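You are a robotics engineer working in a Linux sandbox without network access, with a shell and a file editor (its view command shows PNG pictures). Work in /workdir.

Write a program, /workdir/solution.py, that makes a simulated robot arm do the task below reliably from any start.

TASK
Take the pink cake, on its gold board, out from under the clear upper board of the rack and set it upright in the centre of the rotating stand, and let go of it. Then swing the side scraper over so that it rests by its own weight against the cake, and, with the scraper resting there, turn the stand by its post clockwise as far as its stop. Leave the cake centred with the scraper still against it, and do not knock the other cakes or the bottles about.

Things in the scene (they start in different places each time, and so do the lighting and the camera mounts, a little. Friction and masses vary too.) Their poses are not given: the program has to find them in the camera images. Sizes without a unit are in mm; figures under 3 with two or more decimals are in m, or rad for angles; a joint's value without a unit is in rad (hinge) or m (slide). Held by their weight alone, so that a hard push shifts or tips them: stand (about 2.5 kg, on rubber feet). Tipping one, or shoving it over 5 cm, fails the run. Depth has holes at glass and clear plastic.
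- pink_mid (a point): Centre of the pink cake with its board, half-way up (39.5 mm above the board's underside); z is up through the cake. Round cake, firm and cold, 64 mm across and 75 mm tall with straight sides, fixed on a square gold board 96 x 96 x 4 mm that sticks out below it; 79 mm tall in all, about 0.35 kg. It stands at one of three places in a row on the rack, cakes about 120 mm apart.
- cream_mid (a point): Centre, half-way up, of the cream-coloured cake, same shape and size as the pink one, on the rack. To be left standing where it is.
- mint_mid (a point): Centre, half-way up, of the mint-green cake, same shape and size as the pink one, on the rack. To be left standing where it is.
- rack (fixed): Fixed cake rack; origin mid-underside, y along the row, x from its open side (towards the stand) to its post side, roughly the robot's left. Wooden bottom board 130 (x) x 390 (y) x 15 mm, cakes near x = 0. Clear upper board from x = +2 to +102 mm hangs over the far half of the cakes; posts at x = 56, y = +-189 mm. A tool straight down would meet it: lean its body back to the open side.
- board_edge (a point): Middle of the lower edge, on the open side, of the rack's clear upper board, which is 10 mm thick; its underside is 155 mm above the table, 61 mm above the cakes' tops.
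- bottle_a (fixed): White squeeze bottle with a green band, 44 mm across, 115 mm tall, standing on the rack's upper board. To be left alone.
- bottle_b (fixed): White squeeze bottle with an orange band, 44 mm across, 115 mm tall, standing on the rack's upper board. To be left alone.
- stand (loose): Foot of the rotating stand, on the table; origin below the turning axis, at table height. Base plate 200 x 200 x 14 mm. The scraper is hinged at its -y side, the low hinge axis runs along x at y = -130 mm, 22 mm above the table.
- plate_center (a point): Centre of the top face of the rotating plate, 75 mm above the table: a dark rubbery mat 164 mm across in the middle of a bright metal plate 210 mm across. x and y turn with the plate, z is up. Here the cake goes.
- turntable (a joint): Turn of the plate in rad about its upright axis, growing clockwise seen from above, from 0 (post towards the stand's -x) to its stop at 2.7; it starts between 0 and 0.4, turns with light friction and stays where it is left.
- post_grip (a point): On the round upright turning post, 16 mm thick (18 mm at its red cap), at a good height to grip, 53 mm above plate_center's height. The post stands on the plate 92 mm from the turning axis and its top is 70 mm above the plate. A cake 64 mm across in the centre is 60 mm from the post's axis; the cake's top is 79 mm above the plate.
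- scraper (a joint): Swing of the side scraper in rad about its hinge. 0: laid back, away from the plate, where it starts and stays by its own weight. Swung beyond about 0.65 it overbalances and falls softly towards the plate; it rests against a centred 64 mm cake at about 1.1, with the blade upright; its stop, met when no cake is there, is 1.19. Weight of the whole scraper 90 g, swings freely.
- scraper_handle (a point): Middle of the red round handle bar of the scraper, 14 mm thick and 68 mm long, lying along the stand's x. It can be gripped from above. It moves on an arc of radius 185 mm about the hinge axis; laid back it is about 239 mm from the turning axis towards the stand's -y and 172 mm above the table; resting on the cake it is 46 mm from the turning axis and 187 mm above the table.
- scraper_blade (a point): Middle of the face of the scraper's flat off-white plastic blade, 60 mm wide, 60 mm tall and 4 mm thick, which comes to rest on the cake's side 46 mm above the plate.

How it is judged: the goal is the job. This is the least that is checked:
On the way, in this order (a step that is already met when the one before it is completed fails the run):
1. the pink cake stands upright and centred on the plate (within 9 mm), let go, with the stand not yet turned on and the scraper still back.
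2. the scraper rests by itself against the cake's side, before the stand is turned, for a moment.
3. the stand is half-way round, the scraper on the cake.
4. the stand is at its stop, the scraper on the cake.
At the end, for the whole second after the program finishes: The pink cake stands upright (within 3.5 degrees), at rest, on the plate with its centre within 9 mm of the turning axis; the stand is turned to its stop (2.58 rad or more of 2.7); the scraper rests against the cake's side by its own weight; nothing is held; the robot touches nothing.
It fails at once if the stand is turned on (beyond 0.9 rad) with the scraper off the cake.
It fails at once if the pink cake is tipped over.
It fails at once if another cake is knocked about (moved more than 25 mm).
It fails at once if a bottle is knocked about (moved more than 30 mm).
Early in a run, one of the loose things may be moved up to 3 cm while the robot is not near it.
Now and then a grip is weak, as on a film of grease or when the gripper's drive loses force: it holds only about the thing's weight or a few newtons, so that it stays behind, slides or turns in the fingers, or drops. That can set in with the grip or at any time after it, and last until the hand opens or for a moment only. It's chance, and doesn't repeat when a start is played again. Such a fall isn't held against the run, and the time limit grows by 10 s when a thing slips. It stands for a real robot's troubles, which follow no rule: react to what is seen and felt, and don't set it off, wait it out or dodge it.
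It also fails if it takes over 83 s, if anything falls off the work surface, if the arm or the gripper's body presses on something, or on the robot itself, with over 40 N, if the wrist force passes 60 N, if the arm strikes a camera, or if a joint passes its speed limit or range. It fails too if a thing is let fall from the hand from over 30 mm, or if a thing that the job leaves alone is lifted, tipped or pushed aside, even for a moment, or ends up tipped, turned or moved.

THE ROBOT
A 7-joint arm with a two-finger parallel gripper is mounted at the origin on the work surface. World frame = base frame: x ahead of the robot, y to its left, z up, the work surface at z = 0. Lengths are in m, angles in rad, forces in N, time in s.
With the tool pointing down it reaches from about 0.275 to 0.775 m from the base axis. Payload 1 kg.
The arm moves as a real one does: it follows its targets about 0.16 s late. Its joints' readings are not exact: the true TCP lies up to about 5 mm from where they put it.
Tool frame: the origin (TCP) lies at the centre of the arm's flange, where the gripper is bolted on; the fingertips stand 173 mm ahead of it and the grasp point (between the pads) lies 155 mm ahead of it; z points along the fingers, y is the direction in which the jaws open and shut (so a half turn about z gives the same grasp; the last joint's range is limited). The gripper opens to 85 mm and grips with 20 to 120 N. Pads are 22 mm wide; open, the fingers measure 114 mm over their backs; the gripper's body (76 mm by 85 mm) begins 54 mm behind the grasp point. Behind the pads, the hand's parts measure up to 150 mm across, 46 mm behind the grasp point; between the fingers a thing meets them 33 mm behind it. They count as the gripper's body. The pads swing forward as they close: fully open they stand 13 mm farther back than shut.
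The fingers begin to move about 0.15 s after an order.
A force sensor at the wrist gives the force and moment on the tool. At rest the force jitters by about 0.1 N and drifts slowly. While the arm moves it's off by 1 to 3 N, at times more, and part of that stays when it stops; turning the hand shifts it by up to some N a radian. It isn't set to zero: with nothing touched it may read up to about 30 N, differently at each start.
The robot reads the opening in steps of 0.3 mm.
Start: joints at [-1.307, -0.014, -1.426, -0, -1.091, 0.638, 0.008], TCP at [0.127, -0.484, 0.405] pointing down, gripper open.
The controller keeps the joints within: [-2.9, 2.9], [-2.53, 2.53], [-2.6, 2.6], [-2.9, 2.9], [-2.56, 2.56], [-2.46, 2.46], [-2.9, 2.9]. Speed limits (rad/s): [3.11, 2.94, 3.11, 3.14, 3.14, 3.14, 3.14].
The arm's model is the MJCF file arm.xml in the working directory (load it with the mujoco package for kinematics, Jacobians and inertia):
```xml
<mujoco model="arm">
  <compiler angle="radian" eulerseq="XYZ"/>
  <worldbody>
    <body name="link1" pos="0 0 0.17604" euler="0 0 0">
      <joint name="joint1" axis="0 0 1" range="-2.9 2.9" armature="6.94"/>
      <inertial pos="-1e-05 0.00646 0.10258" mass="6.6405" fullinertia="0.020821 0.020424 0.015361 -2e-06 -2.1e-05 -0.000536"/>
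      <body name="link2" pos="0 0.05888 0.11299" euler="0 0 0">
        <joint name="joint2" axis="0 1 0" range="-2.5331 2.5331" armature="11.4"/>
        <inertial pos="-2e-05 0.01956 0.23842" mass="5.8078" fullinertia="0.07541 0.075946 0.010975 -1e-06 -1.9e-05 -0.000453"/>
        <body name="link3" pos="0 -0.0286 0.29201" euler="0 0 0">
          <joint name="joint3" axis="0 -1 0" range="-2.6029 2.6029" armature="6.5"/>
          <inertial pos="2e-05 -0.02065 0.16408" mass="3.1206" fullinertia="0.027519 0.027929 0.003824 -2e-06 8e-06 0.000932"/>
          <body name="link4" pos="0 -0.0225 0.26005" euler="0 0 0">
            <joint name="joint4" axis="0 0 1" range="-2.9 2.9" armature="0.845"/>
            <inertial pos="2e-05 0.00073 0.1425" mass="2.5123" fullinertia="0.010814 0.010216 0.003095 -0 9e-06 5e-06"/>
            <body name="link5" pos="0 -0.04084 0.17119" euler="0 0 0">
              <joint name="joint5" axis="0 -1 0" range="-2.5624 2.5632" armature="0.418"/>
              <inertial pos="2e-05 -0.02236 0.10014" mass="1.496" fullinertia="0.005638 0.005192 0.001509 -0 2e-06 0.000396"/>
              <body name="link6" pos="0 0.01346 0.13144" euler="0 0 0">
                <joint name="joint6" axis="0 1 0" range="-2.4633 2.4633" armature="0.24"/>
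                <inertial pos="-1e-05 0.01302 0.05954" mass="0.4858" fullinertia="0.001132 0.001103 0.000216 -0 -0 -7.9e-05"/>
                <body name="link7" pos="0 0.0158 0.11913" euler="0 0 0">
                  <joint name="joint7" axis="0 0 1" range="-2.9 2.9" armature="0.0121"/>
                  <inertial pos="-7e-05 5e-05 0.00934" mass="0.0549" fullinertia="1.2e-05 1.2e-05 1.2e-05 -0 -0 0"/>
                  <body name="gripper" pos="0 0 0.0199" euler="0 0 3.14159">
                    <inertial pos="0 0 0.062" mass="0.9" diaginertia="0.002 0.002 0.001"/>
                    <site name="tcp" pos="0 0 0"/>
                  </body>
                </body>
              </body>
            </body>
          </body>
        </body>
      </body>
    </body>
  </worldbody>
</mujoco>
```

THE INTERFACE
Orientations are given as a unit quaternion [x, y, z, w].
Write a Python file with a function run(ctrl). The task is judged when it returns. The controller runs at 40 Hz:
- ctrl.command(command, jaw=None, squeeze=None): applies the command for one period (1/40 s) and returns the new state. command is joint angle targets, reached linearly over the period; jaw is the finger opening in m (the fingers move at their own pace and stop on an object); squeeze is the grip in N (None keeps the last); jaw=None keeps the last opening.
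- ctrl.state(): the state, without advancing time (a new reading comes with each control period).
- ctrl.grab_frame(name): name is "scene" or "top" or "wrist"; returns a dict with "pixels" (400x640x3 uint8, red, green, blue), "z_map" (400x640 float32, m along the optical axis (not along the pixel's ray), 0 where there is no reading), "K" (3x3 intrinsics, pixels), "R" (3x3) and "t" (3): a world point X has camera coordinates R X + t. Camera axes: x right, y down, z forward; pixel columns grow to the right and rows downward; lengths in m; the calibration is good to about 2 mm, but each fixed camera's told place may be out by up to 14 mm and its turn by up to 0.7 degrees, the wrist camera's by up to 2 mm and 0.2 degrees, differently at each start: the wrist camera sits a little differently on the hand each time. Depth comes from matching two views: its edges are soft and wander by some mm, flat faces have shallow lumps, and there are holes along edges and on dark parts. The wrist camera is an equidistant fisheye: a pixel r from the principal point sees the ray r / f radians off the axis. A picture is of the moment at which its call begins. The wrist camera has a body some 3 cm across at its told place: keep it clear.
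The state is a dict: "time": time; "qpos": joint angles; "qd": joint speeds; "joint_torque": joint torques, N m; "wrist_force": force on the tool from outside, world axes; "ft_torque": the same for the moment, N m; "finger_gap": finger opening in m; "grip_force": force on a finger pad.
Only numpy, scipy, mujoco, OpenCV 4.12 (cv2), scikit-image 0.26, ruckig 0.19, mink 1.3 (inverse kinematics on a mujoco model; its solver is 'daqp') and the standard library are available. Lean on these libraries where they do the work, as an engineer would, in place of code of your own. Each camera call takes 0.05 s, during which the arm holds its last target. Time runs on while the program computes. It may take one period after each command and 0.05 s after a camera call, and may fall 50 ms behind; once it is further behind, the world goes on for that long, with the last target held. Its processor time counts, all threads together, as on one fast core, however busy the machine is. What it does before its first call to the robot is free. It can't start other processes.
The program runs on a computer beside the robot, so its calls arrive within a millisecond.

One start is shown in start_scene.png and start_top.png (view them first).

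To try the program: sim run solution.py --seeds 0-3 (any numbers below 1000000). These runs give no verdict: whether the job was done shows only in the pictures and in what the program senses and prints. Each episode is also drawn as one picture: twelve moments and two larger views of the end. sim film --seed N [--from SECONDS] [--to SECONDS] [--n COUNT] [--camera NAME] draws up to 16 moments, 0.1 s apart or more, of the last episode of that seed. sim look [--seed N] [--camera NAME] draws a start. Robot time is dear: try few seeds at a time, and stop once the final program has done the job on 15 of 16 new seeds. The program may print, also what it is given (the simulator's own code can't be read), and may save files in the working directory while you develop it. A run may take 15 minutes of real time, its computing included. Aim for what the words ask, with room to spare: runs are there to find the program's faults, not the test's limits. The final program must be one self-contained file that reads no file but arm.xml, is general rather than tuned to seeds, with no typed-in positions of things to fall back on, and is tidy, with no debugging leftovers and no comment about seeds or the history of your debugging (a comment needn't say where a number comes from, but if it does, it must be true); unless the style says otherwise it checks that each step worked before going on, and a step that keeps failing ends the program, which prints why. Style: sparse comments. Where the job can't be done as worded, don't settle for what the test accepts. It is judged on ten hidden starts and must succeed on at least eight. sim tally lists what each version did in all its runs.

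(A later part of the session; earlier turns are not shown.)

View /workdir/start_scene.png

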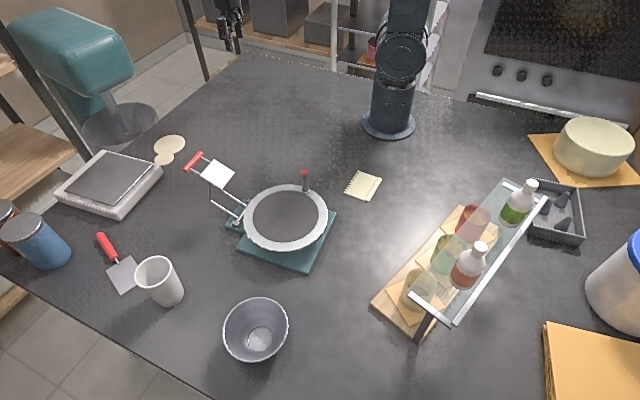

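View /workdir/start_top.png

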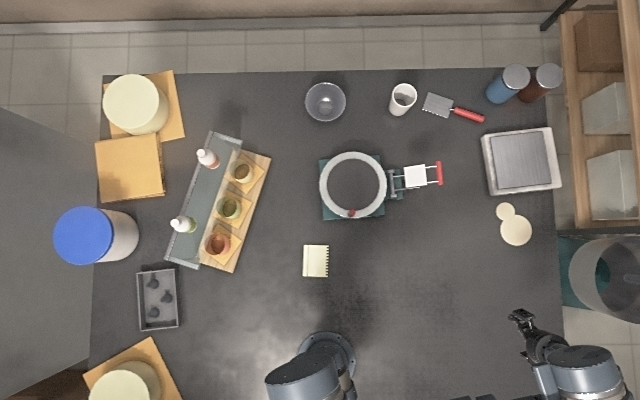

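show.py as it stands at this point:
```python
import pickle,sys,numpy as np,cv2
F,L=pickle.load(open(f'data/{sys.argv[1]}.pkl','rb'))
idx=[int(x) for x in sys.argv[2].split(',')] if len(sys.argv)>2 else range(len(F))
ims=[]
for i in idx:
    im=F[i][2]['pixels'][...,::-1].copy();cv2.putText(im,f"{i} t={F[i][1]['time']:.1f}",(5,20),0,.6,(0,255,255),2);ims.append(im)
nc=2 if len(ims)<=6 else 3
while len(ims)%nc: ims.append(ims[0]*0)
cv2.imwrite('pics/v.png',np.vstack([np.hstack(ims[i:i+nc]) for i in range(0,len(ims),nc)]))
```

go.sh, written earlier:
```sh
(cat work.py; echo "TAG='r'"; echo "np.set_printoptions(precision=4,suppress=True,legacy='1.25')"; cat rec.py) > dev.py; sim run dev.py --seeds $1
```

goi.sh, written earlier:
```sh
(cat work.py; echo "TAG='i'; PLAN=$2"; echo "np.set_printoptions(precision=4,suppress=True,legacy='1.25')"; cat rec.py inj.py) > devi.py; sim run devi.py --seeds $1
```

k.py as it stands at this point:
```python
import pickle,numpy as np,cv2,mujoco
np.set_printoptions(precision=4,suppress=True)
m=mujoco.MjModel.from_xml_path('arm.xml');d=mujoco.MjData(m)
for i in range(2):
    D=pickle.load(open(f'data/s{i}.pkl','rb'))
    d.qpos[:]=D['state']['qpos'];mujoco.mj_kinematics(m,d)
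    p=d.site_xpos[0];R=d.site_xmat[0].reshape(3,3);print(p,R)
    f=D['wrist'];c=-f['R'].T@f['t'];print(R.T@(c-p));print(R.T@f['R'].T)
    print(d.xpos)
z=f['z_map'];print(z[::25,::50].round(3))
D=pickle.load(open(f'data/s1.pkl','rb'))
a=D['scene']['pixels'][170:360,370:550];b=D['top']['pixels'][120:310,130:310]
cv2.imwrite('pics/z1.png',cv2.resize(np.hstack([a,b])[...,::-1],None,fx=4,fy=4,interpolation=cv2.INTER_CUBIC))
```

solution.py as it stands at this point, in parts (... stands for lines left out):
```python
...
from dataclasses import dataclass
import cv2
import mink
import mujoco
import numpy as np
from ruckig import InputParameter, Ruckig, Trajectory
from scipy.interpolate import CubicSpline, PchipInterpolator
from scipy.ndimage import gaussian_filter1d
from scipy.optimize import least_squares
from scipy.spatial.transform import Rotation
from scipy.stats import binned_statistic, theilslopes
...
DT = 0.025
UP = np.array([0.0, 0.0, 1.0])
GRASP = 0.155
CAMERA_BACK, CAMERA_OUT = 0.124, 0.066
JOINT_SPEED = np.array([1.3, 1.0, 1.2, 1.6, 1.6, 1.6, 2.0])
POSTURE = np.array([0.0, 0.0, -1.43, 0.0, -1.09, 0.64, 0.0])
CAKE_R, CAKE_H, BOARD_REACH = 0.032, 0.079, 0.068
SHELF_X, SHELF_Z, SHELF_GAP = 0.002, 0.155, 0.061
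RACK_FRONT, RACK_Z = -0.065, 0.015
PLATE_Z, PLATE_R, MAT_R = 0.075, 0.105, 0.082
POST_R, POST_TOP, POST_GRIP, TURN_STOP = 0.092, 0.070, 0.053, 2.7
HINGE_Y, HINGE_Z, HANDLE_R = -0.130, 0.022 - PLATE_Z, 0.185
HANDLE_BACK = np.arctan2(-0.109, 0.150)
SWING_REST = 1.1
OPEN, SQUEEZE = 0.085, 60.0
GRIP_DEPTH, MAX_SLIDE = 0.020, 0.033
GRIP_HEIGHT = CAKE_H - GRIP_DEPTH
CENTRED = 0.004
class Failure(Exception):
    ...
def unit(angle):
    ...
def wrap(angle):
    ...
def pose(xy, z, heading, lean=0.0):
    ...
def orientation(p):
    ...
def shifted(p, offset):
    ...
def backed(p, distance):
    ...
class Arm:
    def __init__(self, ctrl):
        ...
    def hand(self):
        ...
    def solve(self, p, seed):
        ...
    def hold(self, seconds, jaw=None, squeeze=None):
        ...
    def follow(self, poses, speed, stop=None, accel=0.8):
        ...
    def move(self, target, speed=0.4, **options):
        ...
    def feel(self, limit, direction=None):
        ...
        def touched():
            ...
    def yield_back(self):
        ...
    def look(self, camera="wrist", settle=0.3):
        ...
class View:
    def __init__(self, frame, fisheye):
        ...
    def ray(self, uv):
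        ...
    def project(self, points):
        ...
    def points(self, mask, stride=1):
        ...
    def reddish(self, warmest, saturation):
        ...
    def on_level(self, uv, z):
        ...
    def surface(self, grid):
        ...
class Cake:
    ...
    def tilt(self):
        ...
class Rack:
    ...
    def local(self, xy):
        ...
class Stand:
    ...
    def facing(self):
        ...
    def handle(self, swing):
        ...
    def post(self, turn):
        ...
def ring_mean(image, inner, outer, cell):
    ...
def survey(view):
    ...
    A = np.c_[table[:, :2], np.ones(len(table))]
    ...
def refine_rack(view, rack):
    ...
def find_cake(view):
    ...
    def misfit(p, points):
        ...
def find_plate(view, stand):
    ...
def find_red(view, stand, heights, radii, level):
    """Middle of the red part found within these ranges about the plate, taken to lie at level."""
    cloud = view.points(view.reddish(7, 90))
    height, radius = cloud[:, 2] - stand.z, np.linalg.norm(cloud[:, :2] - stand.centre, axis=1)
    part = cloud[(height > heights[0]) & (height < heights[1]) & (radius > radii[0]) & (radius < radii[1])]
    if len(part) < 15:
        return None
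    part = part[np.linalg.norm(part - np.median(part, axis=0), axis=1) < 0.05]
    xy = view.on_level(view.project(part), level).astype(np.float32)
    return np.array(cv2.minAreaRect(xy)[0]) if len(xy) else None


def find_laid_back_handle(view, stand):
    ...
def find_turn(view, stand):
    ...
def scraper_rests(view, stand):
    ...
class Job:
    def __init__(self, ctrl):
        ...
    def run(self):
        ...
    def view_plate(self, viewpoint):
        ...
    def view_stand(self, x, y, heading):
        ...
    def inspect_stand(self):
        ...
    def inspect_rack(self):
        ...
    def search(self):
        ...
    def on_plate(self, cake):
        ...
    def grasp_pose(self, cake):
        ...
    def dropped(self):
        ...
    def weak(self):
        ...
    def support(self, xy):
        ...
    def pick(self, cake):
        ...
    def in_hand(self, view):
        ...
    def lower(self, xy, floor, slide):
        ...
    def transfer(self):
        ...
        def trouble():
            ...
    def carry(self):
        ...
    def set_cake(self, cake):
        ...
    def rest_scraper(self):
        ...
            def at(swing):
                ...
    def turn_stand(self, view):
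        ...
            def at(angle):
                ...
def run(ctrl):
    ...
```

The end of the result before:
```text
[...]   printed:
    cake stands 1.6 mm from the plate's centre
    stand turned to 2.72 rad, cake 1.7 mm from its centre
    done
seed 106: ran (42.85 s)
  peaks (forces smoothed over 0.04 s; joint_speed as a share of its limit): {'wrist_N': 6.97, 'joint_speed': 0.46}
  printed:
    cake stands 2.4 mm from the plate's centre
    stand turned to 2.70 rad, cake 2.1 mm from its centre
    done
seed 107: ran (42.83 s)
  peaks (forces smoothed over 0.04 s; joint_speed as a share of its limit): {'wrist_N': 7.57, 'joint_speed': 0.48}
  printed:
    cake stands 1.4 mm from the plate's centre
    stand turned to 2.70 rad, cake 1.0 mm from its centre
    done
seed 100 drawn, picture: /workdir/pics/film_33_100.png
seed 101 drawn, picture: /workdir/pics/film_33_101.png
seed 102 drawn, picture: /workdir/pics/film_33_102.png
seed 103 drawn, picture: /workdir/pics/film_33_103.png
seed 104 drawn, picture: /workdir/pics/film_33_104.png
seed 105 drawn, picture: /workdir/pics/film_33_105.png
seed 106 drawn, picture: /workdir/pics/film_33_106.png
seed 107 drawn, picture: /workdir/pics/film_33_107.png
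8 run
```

```bash
cd /workdir; sim run solution.py --seeds 108-115
```

View /workdir/pics/film_33_102.png

```text
seed 108: ran (42.6 s)
  peaks (forces smoothed over 0.04 s; joint_speed as a share of its limit): {'wrist_N': 7.71, 'joint_speed': 0.51}
  printed:
    cake stands 1.3 mm from the plate's centre
    stopped: the turning post is not seen
seed 109: ran (42.53 s)
  peaks (forces smoothed over 0.04 s; joint_speed as a share of its limit): {'wrist_N': 6.67, 'joint_speed': 0.49}
  printed:
    cake stands 1.0 mm from the plate's centre
    stand turned to 2.70 rad, cake 0.4 mm from its centre
    done
seed 110: ran (43.2 s)
  peaks (forces smoothed over 0.04 s; joint_speed as a share of its limit): {'wrist_N': 6.58, 'joint_speed': 0.44}
  printed:
    cake stands 1.9 mm from the plate's centre
    stand turned to 2.70 rad, cake 3.0 mm from its centre
    done
seed 111: ran (43.7 s)
  peaks (forces smoothed over 0.04 s; joint_speed as a share of its limit): {'wrist_N': 8.01, 'joint_speed': 0.51}
  printed:
    cake stands 1.8 mm from the plate's centre
    stand turned to 2.70 rad, cake 2.2 mm from its centre
    done
seed 112: ran (43.6 s)
  peaks (forces smoothed over 0.04 s; joint_speed as a share of its limit): {'wrist_N': 7.1, 'joint_speed': 0.47}
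  printed:
    cake stands 2.2 mm from the plate's centre
    stand turned to 2.71 rad, cake 2.5 mm from its centre
    done
seed 113: ran (43.33 s)
  peaks (forces smoothed over 0.04 s; joint_speed as a share of its limit): {'wrist_N': 8.05, 'joint_speed': 0.46}
  printed:
    cake stands 1.9 mm from the plate's centre
    stand turned to 2.71 rad, cake 2.3 mm from its centre
    done
seed 114: ran (43.43 s)
  peaks (forces smoothed over 0.04 s; joint_speed as a share of its limit): {'wrist_N': 5.47, 'joint_speed': 0.41}
  printed:
    cake stands 2.1 mm from the plate's centre
    stand turned to 2.69 rad, cake 2.4 mm from its centre
    done
seed 115: ran (43.55 s)
  peaks (forces smoothed over 0.04 s; joint_speed as a share of its limit): {'wrist_N': 8.58, 'joint_speed': 0.49}
  printed:
    cake stands 2.0 mm from the plate's centre
    stand turned to 2.70 rad, cake 2.4 mm from its centre
    done
seed 108 drawn, picture: /workdir/pics/film_41_108.png
seed 109 drawn, picture: /workdir/pics/film_41_109.png
seed 110 drawn, picture: /workdir/pics/film_41_110.png
seed 111 drawn, picture: /workdir/pics/film_41_111.png
seed 112 drawn, picture: /workdir/pics/film_41_112.png
seed 113 drawn, picture: /workdir/pics/film_41_113.png
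seed 114 drawn, picture: /workdir/pics/film_41_114.png
seed 115 drawn, picture: /workdir/pics/film_41_115.png
8 run
```

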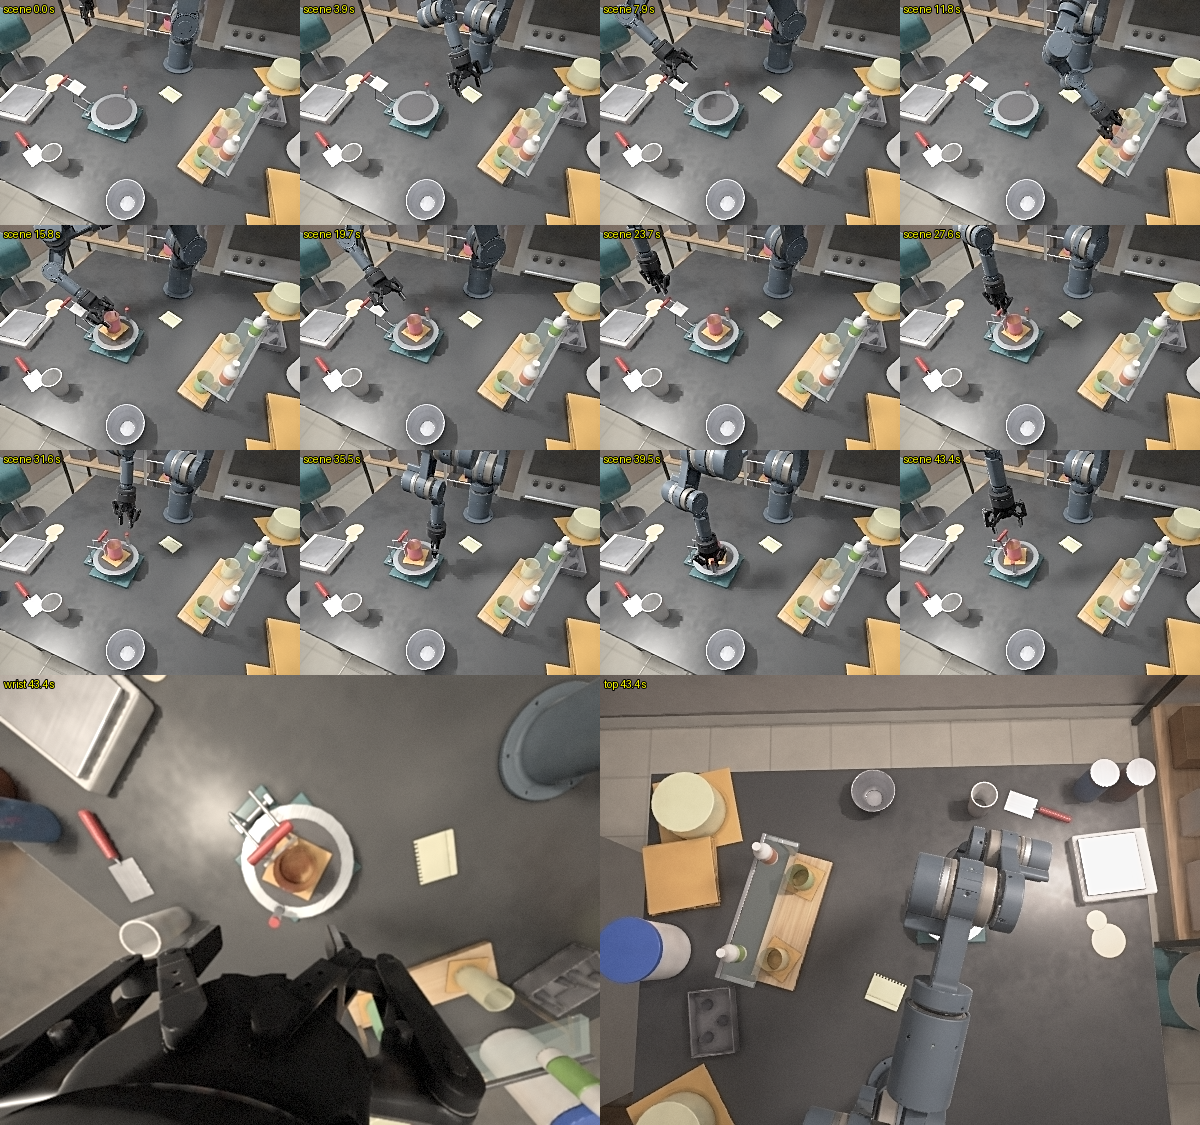

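```bash
cd /workdir; cp solution.py work.py; sh go.sh 108; f=$(ls -t data/r*.pkl | head -1); k=$(basename $f .pkl); echo $k; python show.py $k 2,3,-3,-2,-1
cat > t9.py <<'E'
from work import *
import pickle,glob,sys
np.set_printoptions(precision=3,suppress=True,linewidth=150,legacy='1.25')
for fn in sys.argv[1:]:
    F,L=pickle.load(open(fn,'rb'))
    s,r=survey(View(F[0][2],False));s=find_plate(View(F[2][2],True),s)
    for i in (2,-2,-1):
        v=View(F[i][2],True);s=find_plate(v,s);m=v.depth>0;P=v.points(m);h=v.hsv[m].astype(int);h[:,0]=(h[:,0]+90)%180-90
        r=np.linalg.norm(P[:,:2]-s.centre,axis=1);z=P[:,2]-s.z
        k=(z>.05)&(z<.085)&(r>.075)&(r<.11)&(h[:,1]>30)
        k2=(z>.08)&(z<.13)&(r<.28)&(h[:,1]>40)&(abs(h[:,0])<10)&((r>.2)|(z>.097))
        print(fn,i,k.sum(),np.percentile(h[k],[10,50,90],axis=0).T.tolist() if k.any() else 0,'handle',k2.sum(),np.percentile(h[k2],[10,50,90],axis=0).T[:2].round().tolist())
E
python t9.py $(ls -t data/r*.pkl | head -9)
```

View /workdir/pics/v.png

```text
seed 108: ran (42.6 s)
  peaks (forces smoothed over 0.04 s; joint_speed as a share of its limit): {'wrist_N': 7.71, 'joint_speed': 0.51}
  printed:
    cake stands 1.3 mm from the plate's centre
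    stopped: the turning post is not seen
    record 7797 t 41.3
seed 108 drawn, picture: /workdir/pics/film_42_108.png
1 run
r7797
data/r7797.pkl 2 174 [[1.0, 2.0, 5.0], [54.3, 121.5, 130.70000000000002], [131.0, 199.5, 227.0]] handle 992 [[1.0, 2.0, 2.0], [117.0, 133.0, 140.0]]
data/r7797.pkl -2 295 [[2.0, 2.0, 5.600000000000023], [64.80000000000001, 118.0, 126.0], [168.0, 233.0, 244.0]] handle 1788 [[1.0, 2.0, 3.0], [117.0, 132.0, 141.0]]
data/r7797.pkl -1 270 [[3.0, 4.0, 8.0], [48.800000000000004, 75.0, 84.0], [167.0, 242.5, 255.0]] handle 1774 [[2.0, 2.0, 4.0], [108.0, 129.0, 140.0]]
data/r19643.pkl 2 237 [[2.0, 2.0, 6.0], [59.0, 125.0, 138.0], [123.80000000000001, 204.0, 220.0]] handle 1154 [[2.0, 2.0, 3.0], [116.0, 136.0, 146.0]]
data/r19643.pkl -2 315 [[2.0, 2.0, 10.0], [62.0, 125.0, 134.0], [147.0, 218.0, 228.0]] handle 1709 [[1.0, 2.0, 3.0], [129.0, 140.0, 148.0]]
data/r19643.pkl -1 318 [[2.0, 2.0, 6.0], [60.7, 125.0, 136.0], [150.0, 220.0, 231.0]] handle 1745 [[1.0, 2.0, 3.0], [125.0, 141.0, 148.0]]
data/r18759.pkl 2 279 [[2.0, 3.0, 5.0], [65.8, 115.0, 125.0], [114.8, 225.0, 238.0]] handle 1023 [[2.0, 2.0, 2.0], [127.0, 136.0, 147.0]]
data/r18759.pkl -2 297 [[2.0, 3.0, 7.0], [57.6, 119.0, 130.0], [146.0, 243.0, 253.0]] handle 1763 [[2.0, 2.0, 4.0], [129.0, 140.0, 152.0]]
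data/r18759.pkl -1 308 [[2.0, 2.0, 7.0], [50.7, 125.0, 135.0], [154.0, 231.0, 242.0]] handle 1715 [[2.0, 2.0, 3.0], [131.0, 142.0, 150.0]]
data/r20156.pkl 2 256 [[1.0, 2.0, 6.5], [66.5, 131.0, 145.0], [131.0, 214.5, 227.0]] handle 908 [[2.0, 2.0, 3.0], [114.0, 129.0, 136.0]]
data/r20156.pkl -2 331 [[2.0, 2.0, 16.0], [45.0, 125.0, 139.0], [156.0, 225.0, 240.0]] handle 1811 [[2.0, 2.0, 3.0], [103.0, 128.0, 143.0]]
data/r20156.pkl -1 286 [[1.0, 2.0, 15.5], [47.5, 134.0, 146.0], [141.5, 219.0, 230.0]] handle 1763 [[2.0, 2.0, 3.0], [110.0, 135.0, 146.0]]
data/r1715.pkl 2 250 [[1.0, 2.0, 6.0], [61.900000000000006, 131.0, 140.0], [128.0, 193.0, 203.0]] handle 1080 [[2.0, 2.0, 4.0], [93.0, 133.0, 153.0]]
data/r1715.pkl -2 314 [[1.0, 2.0, 8.0], [61.0, 131.0, 144.0], [140.0, 195.0, 204.0]] handle 1720 [[2.0, 2.0, 3.0], [94.0, 131.0, 153.0]]
data/r1715.pkl -1 308 [[1.0, 2.0, 8.0], [53.10000000000001, 125.0, 138.0], [175.0, 232.0, 242.0]] handle 1750 [[2.0, 2.0, 4.0], [79.0, 124.0, 150.0]]
data/r4.pkl 2 294 [[2.0, 2.0, 3.0], [55.900000000000006, 126.0, 141.7], [132.0, 203.5, 217.0]] handle 985 [[2.0, 2.0, 2.0], [123.0, 137.0, 143.0]]
data/r4.pkl -2 319 [[2.0, 2.0, 6.0], [41.8, 118.0, 131.0], [155.0, 221.0, 234.2]] handle 1759 [[2.0, 2.0, 3.0], [126.0, 138.0, 146.0]]
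data/r4.pkl -1 309 [[2.0, 2.0, 4.0], [67.6, 127.0, 139.2], [151.0, 234.0, 241.0]] handle 1647 [[2.0, 2.0, 2.0], [129.0, 140.0, 146.0]]
data/r19001.pkl 2 299 [[2.0, 2.0, 7.0], [41.0, 130.0, 141.0], [110.0, 193.0, 212.0]] handle 1116 [[2.0, 2.0, 2.0], [125.0, 141.0, 149.0]]
data/r19001.pkl -2 352 [[2.0, 3.0, 10.0], [42.0, 126.0, 138.0], [151.0, 216.5, 233.0]] handle 1743 [[2.0, 2.0, 3.0], [135.0, 145.0, 153.0]]
data/r19001.pkl -1 351 [[2.0, 2.0, 9.0], [53.0, 134.0, 147.0], [150.0, 207.0, 217.0]] handle 1801 [[1.0, 2.0, 3.0], [130.0, 144.0, 151.0]]
data/r3.pkl 2 271 [[2.0, 2.0, 5.0], [53.0, 130.0, 142.0], [110.0, 204.0, 220.0]] handle 1160 [[1.0, 2.0, 2.0], [120.0, 136.0, 143.0]]
data/r3.pkl -2 371 [[2.0, 2.0, 10.0], [42.0, 119.0, 133.0], [139.0, 215.0, 235.0]] handle 1807 [[2.0, 2.0, 3.0], [123.0, 138.0, 148.0]]
data/r3.pkl -1 324 [[2.0, 2.0, 9.699999999999989], [46.0, 126.0, 138.0], [136.3, 214.0, 231.7]] handle 1757 [[2.0, 2.0, 3.0], [113.0, 138.0, 148.0]]
data/r5.pkl 2 285 [[2.0, 2.0, 4.0], [61.000000000000014, 128.0, 141.6], [109.4, 212.0, 232.0]] handle 1123 [[2.0, 2.0, 3.0], [107.0, 133.0, 146.0]]
data/r5.pkl -2 330 [[2.0, 2.0, 8.0], [47.9, 132.0, 145.0], [138.0, 227.0, 240.0]] handle 1788 [[2.0, 2.0, 3.0], [115.0, 136.0, 152.0]]
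data/r5.pkl -1 306 [[2.0, 2.0, 7.0], [51.0, 134.0, 143.0], [126.0, 221.0, 230.0]] handle 1720 [[1.0, 2.0, 3.0], [118.0, 141.0, 150.0]]
```

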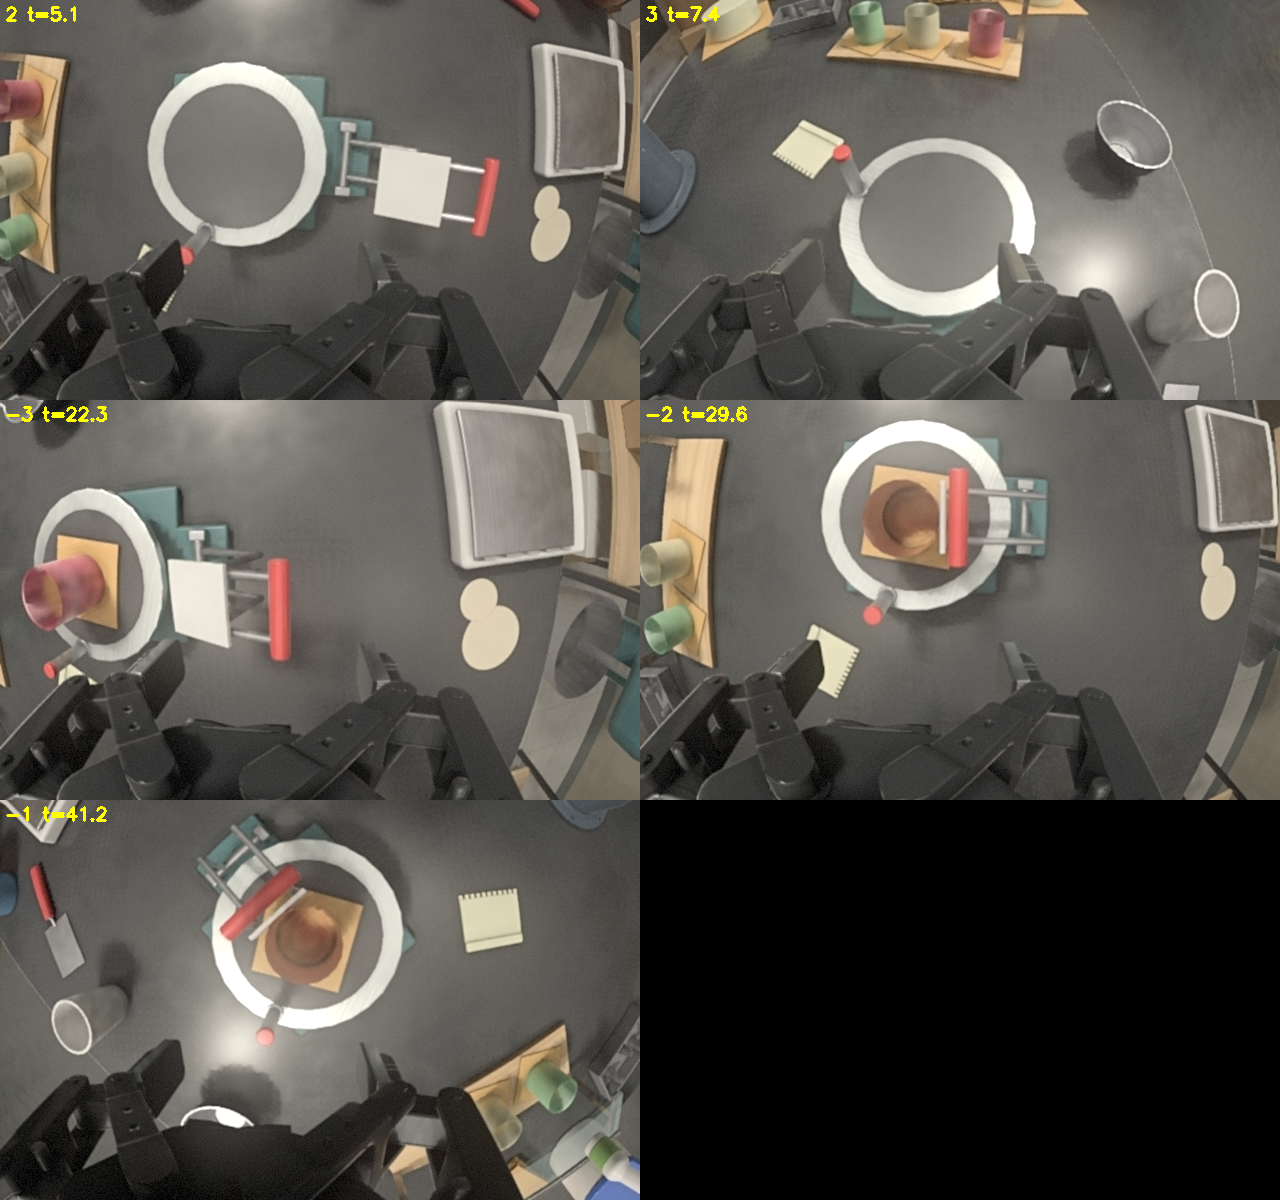

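```bash
cd /workdir; python - <<'E'
s=open('solution.py').read()
i=s.index("    cloud = view.points(view.reddish(7, 90))");j=s.index("    part = part[np.linalg.norm(part - np.median")
s=s[:i]+'''    red = view.reddish(9, 35) & (view.depth > 0)
    cloud, saturation = view.points(red), view.hsv[red, 1]
    height, radius = cloud[:, 2] - stand.z, np.linalg.norm(cloud[:, :2] - stand.centre, axis=1)
    inside = (height > heights[0]) & (height < heights[1]) & (radius > radii[0]) & (radius < radii[1])
    if inside.sum() < 25:
        return None
    # Glare can pale the red, so the threshold follows the part's own colour.
    part = cloud[inside & (saturation > 0.65 * np.percentile(saturation[inside], 80))]
'''+s[j:]
open('solution.py','w').write(s)
E
cat > t10.py <<'E'
import work as A, solution as B, pickle,glob,numpy as np
for fn in sorted(glob.glob('data/r*.pkl')):
    F,L=pickle.load(open(fn,'rb'))
    s,r=B.survey(B.View(F[0][2],False));out=[]
    for i in (2,-2,-1):
        v=B.View(F[i][2],True);s=B.find_plate(v,s)
        for a in (((.075,.12),(.2,.28),s.handle(0)[2]),((.05,.085),(.075,.11),s.z+.068),((.097,.13),(0,.09),s.handle(1.1)[2])):
            x,y=A.find_red(v,s,*a),B.find_red(v,s,*a)
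            out.append('-' if x is None and y is None else 'NEW' if x is None else 'LOST' if y is None else round(float(np.linalg.norm(x-y))*1000,1))
    print(fn,out)
E
python t10.py
```

```text
data/r0.pkl [0.0, 0.4, '-', '-', 0.0, 0.1, '-', 0.3, 0.6]
data/r1.pkl [0.0, 0.3, '-', '-', 0.3, 0.0, '-', 0.0, 0.0]
data/r1715.pkl [0.0, 0.0, '-', '-', 0.0, 0.0, '-', 0.0, 0.2]
data/r18759.pkl [0.0, 0.3, '-', '-', 0.4, 0.2, '-', 0.0, 0.2]
data/r19001.pkl [0.1, 0.0, '-', '-', 0.0, 0.1, '-', 0.6, 0.1]
data/r19643.pkl [0.0, 0.1, '-', '-', 0.2, 0.0, '-', 0.0, 0.0]
data/r2.pkl [0.0, 0.0, '-', '-', 0.0, 0.0, '-', 0.0, 0.0]
data/r20156.pkl [0.1, 0.4, '-', '-', 0.1, 0.0, '-', 0.0, 0.0]
data/r3.pkl [0.0, 0.0, '-', '-', 0.3, 0.0, '-', 0.0, 0.1]
data/r4.pkl [0.0, 0.0, '-', '-', 0.4, 0.0, '-', 0.0, 0.2]
data/r5.pkl [0.0, 0.0, '-', '-', 0.0, 0.1, '-', 0.0, 0.0]
data/r7797.pkl [0.0, 0.7, '-', '-', 0.3, 0.0, '-', 'NEW', 0.0]
```

```bash
cd /workdir; sim run solution.py --seeds 200-207 | grep -v -E "drawn|printed:"; sim run solution.py --seeds 208-215 | grep -v -E "drawn|printed:"
```

```text
seed 200: ran (43.1 s)
  peaks (forces smoothed over 0.04 s; joint_speed as a share of its limit): {'wrist_N': 6.28, 'joint_speed': 0.49}
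    cake stands 1.9 mm from the plate's centre
    stand turned to 2.70 rad, cake 1.8 mm from its centre
    done
seed 201: ran (50.85 s)
  peaks (forces smoothed over 0.04 s; joint_speed as a share of its limit): {'wrist_N': 7.04, 'joint_speed': 0.58}
    cake stands 1.3 mm from the plate's centre
    stand turned to 2.69 rad, cake 1.1 mm from its centre
    done
seed 202: ran (43.25 s)
  peaks (forces smoothed over 0.04 s; joint_speed as a share of its limit): {'wrist_N': 7.86, 'joint_speed': 0.5}
    cake stands 1.5 mm from the plate's centre
    stand turned to 2.70 rad, cake 0.7 mm from its centre
    done
seed 203: ran (44.2 s)
  peaks (forces smoothed over 0.04 s; joint_speed as a share of its limit): {'wrist_N': 6.91, 'joint_speed': 0.45}
    cake stands 2.0 mm from the plate's centre
    stand turned to 2.70 rad, cake 2.7 mm from its centre
    done
seed 204: ran (43.3 s)
  peaks (forces smoothed over 0.04 s; joint_speed as a share of its limit): {'wrist_N': 5.62, 'joint_speed': 0.43}
    cake stands 1.7 mm from the plate's centre
    stand turned to 2.72 rad, cake 1.6 mm from its centre
    done
seed 205: ran (42.75 s)
  peaks (forces smoothed over 0.04 s; joint_speed as a share of its limit): {'wrist_N': 5.79, 'joint_speed': 0.48}
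    cake stands 1.9 mm from the plate's centre
    stand turned to 2.69 rad, cake 1.7 mm from its centre
    done
seed 206: ran (49.6 s)
  peaks (forces smoothed over 0.04 s; joint_speed as a share of its limit): {'wrist_N': 5.52, 'joint_speed': 0.42}
    cake stands 2.1 mm from the plate's centre
    stand turned to 2.70 rad, cake 1.9 mm from its centre
    done
seed 207: ran (50.08 s)
  peaks (forces smoothed over 0.04 s; joint_speed as a share of its limit): {'wrist_N': 6.75, 'joint_speed': 0.43}
    cake stands 1.7 mm from the plate's centre
    stand turned to 2.69 rad, cake 1.4 mm from its centre
    done
8 run
seed 208: ran (44.0 s)
  peaks (forces smoothed over 0.04 s; joint_speed as a share of its limit): {'wrist_N': 7.19, 'joint_speed': 0.44}
    cake stands 1.5 mm from the plate's centre
    stand turned to 2.71 rad, cake 1.4 mm from its centre
    done
seed 209: ran (42.43 s)
  peaks (forces smoothed over 0.04 s; joint_speed as a share of its limit): {'wrist_N': 6.18, 'joint_speed': 0.51}
    cake stands 1.8 mm from the plate's centre
    stand turned to 2.69 rad, cake 1.3 mm from its centre
    done
seed 210: ran (43.8 s)
  peaks (forces smoothed over 0.04 s; joint_speed as a share of its limit): {'wrist_N': 8.7, 'joint_speed': 0.48}
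    cake stands 1.6 mm from the plate's centre
    stand turned to 2.69 rad, cake 1.7 mm from its centre
    done
seed 211: ran (42.95 s)
  peaks (forces smoothed over 0.04 s; joint_speed as a share of its limit): {'wrist_N': 6.15, 'joint_speed': 0.43}
    cake stands 1.4 mm from the plate's centre
    stand turned to 2.69 rad, cake 1.8 mm from its centre
    done
seed 212: ran (43.13 s)
  peaks (forces smoothed over 0.04 s; joint_speed as a share of its limit): {'wrist_N': 7.95, 'joint_speed': 0.48}
    cake stands 4.0 mm from the plate's centre
    stand turned to 2.71 rad, cake 3.9 mm from its centre
    done
seed 213: ran (43.9 s)
  peaks (forces smoothed over 0.04 s; joint_speed as a share of its limit): {'wrist_N': 8.26, 'joint_speed': 0.48}
    cake stands 1.8 mm from the plate's centre
    stand turned to 2.69 rad, cake 2.1 mm from its centre
    done
seed 214: ran (42.53 s)
  peaks (forces smoothed over 0.04 s; joint_speed as a share of its limit): {'wrist_N': 7.22, 'joint_speed': 0.5}
    cake stands 1.3 mm from the plate's centre
    stand turned to 2.70 rad, cake 1.0 mm from its centre
    done
seed 215: ran (43.6 s)
  peaks (forces smoothed over 0.04 s; joint_speed as a share of its limit): {'wrist_N': 7.31, 'joint_speed': 0.5}
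    cake stands 2.1 mm from the plate's centre
    stand turned to 2.71 rad, cake 2.5 mm from its centre
    done
8 run
```

```bash
cd /workdir; python - <<'E'
import cv2,glob,numpy as np
g=lambda s:cv2.imread(glob.glob(f'pics/film_*_{s}.png')[0])
cv2.imwrite('pics/v.png',np.vstack([g(s)[:675] for s in (201,206,207)]))
T=[]
for s in range(200,216):
    im=g(s);t=np.hstack([im[755:955,200:400],cv2.resize(im[770:1020,680:880],(160,200)),cv2.resize(im[60:215,170:290],(155,200)),cv2.resize(im[510:665,1070:1190],(155,200))]);cv2.putText(t,str(s),(3,15),0,.5,(0,255,255),1);T.append(t)
cv2.imwrite('pics/z1.png',np.vstack([np.hstack(T[i:i+2]) for i in range(0,16,2)]))
E
sim tally
```

View /workdir/pics/v.png

View /workdir/pics/z1.png

```text
version 1, grab.py: 6 runs, on seeds 0-5; peak wrist force 0 N, highest fall 0 mm, largest shift of a thing to be left alone 0 mm
version 2, dev.py: 2 runs, on seeds 0-1; peak wrist force 1 N, highest fall 0 mm, largest shift of a thing to be left alone 0 mm
version 3, dev.py: 2 runs, on seeds 0-1; peak wrist force 8 N, highest fall 5 mm, largest shift of a thing to be left alone 0 mm
version 4, dev.py: 3 runs, on seeds 0-2; peak wrist force 26 N, highest fall 0 mm, largest shift of a thing to be left alone 0 mm
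version 5, dev.py: 4 runs, on seeds 3-6; peak wrist force 20 N, highest fall 0 mm, largest shift of a thing to be left alone 0 mm
version 6, devi.py: 4 runs, on seeds 0-3; peak wrist force 18 N, highest fall 60 mm, largest shift of a thing to be left alone 0 mm
version 7, dev.py: 4 runs, on seeds 10-13; peak wrist force 10 N, highest fall 0 mm, largest shift of a thing to be left alone 0 mm
version 8, solution.py: 16 runs, on seeds 100-115; peak wrist force 9 N, highest fall 0 mm, largest shift of a thing to be left alone 0 mm
version 9, dev.py: 1 runs, on seeds 108; peak wrist force 8 N, highest fall 0 mm, largest shift of a thing to be left alone 0 mm
version 10, solution.py as it stands: 16 runs, on seeds 200-215; peak wrist force 9 N, highest fall 0 mm, largest shift of a thing to be left alone 0 mm
```

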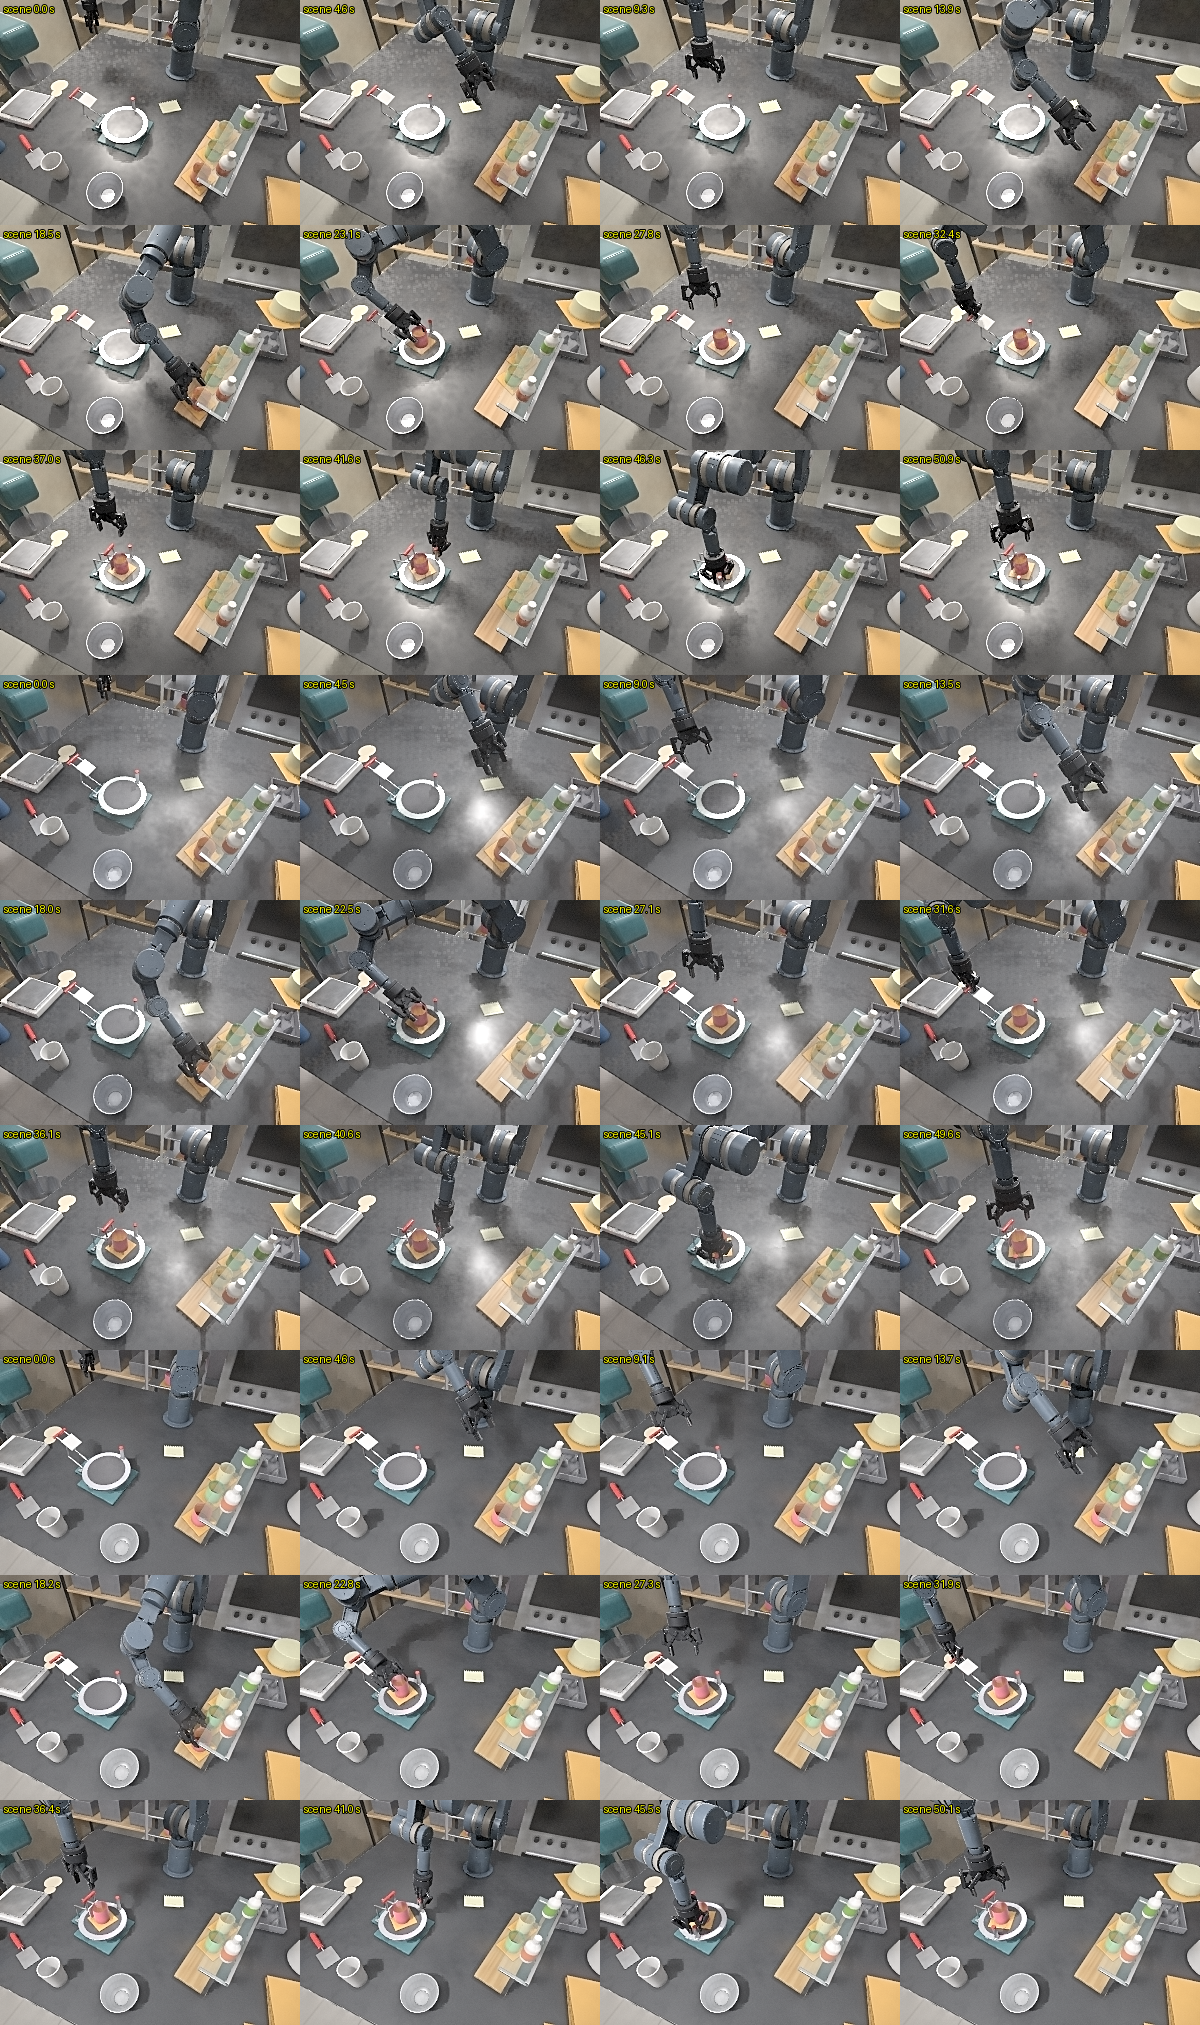

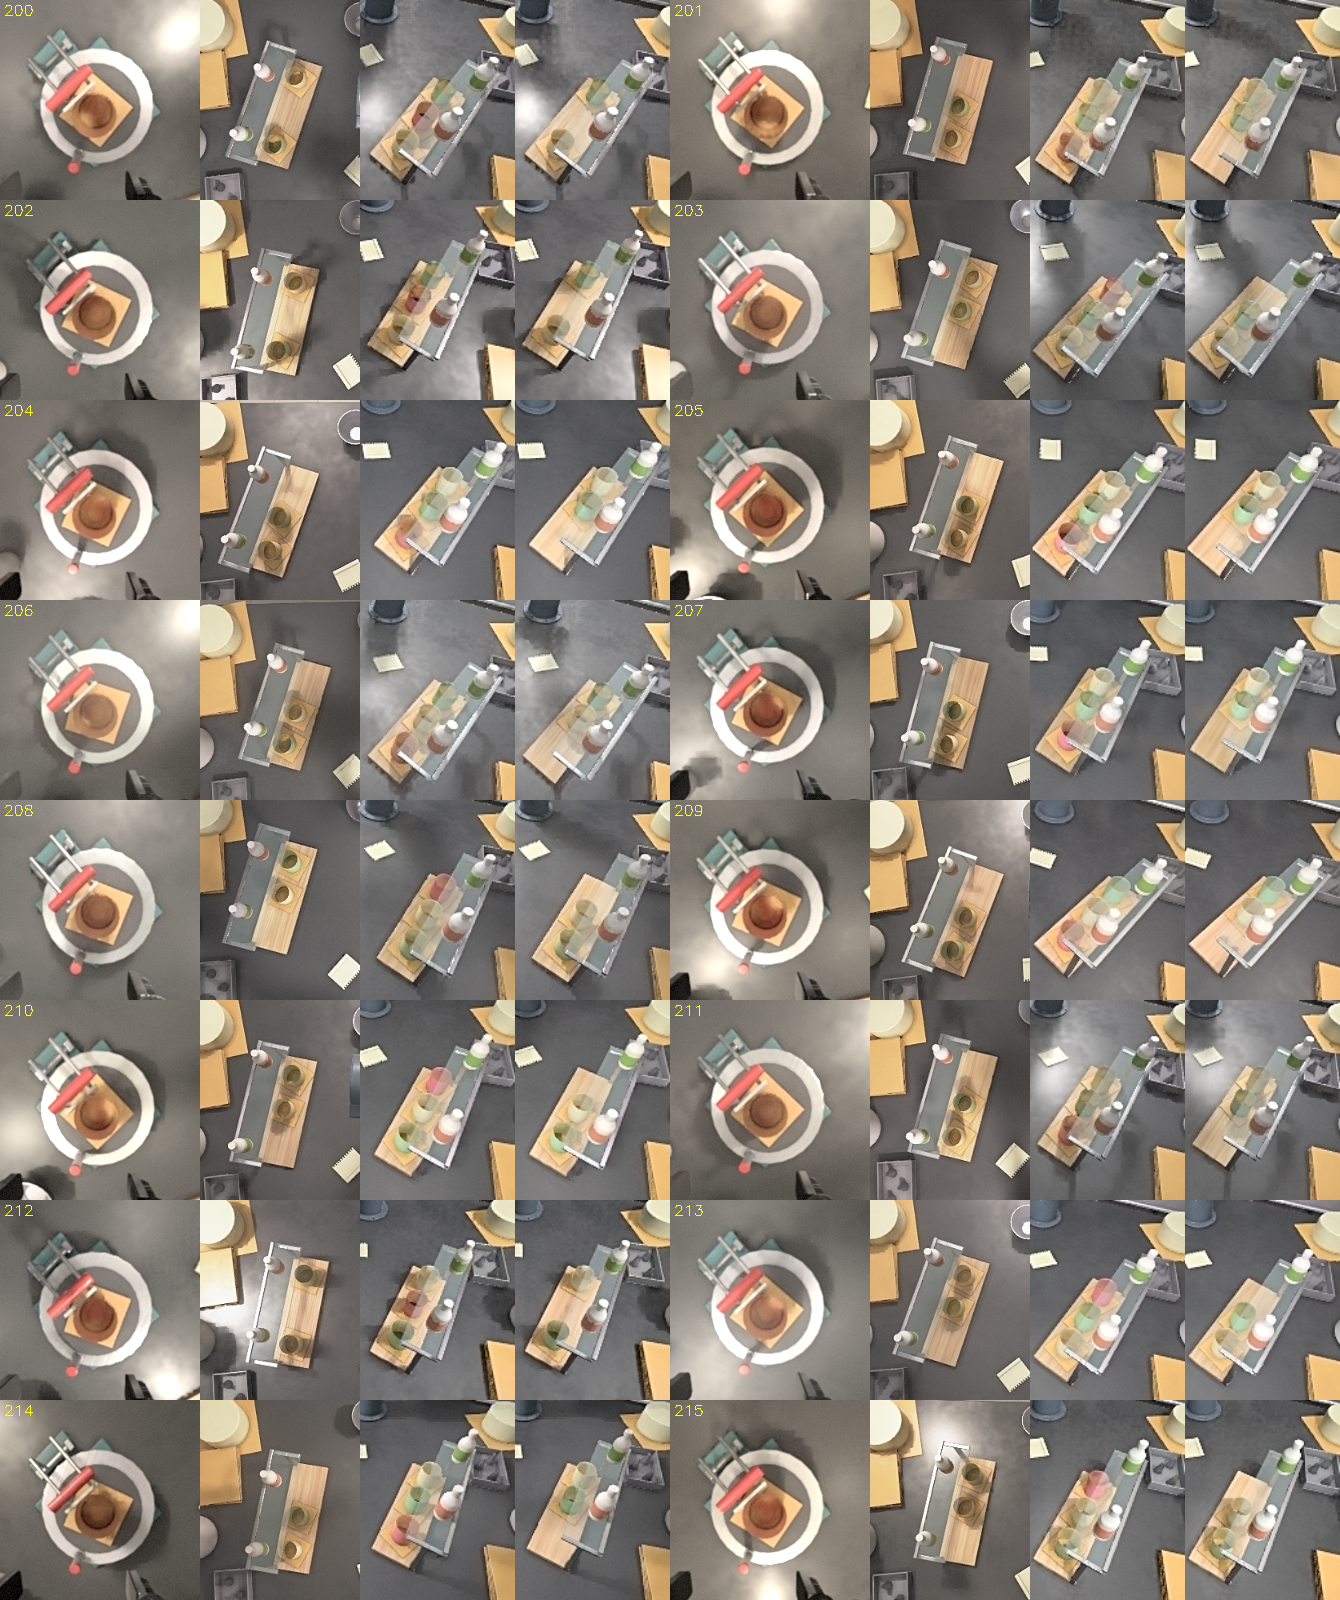

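```bash
cd /workdir; sim film --seed 207 --from 3 --to 18 --n 16 --camera wrist; cp pics/part_*_207.png pics/v.png; grep -n -i -E "dbg|debug|seed [0-9]|pickle" solution.py; wc -l solution.py; mkdir -p dev; mv data base.py head.py body.py work.py dev.py devi.py e1.py rec.py inj.py grab.py k.py v.py show.py t*.py reach.py go.sh goi.sh dev/; rm -rf __pycache__; ls
```

View /workdir/pics/v.png

```text
picture: /workdir/pics/part_1_207.png
733 solution.py
arm.xml
dev
pics
solution.py
start_scene.png
start_top.png
```

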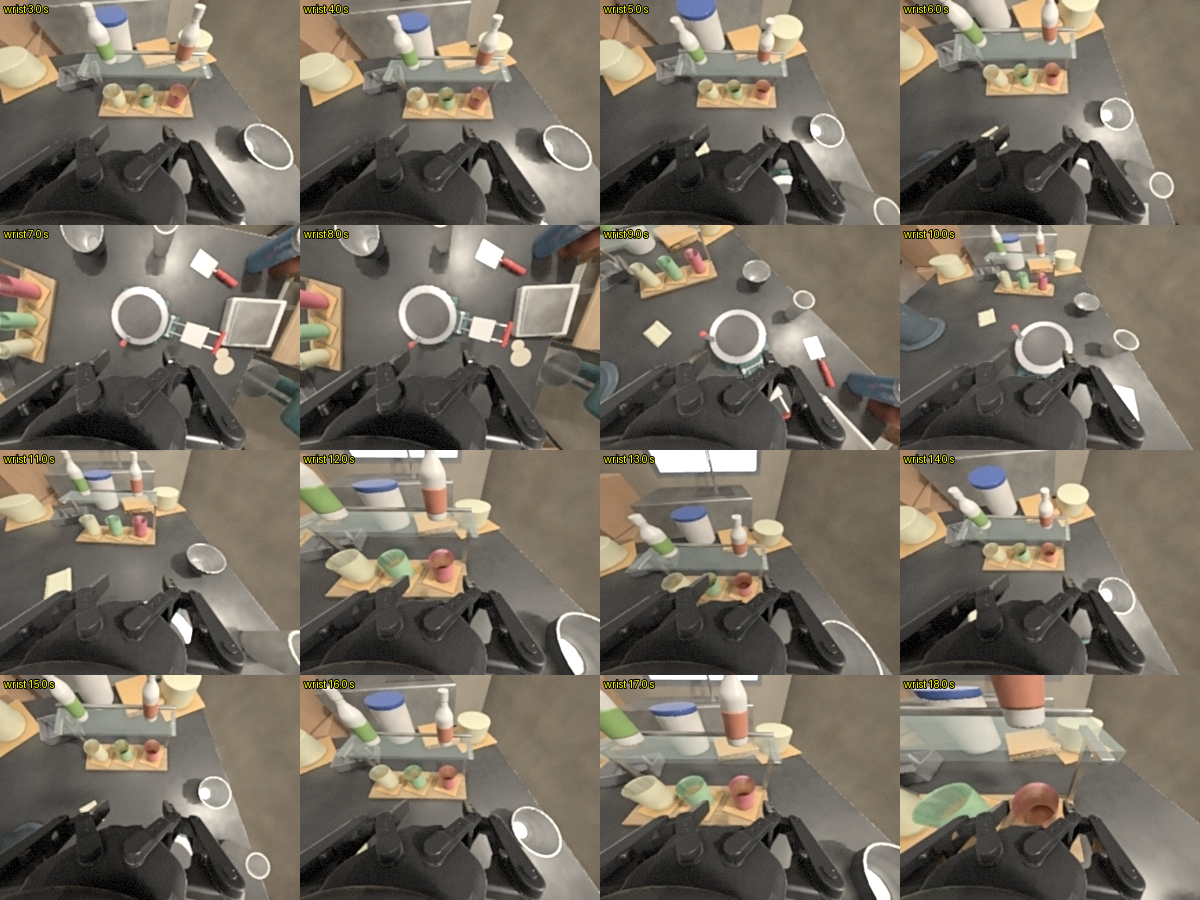

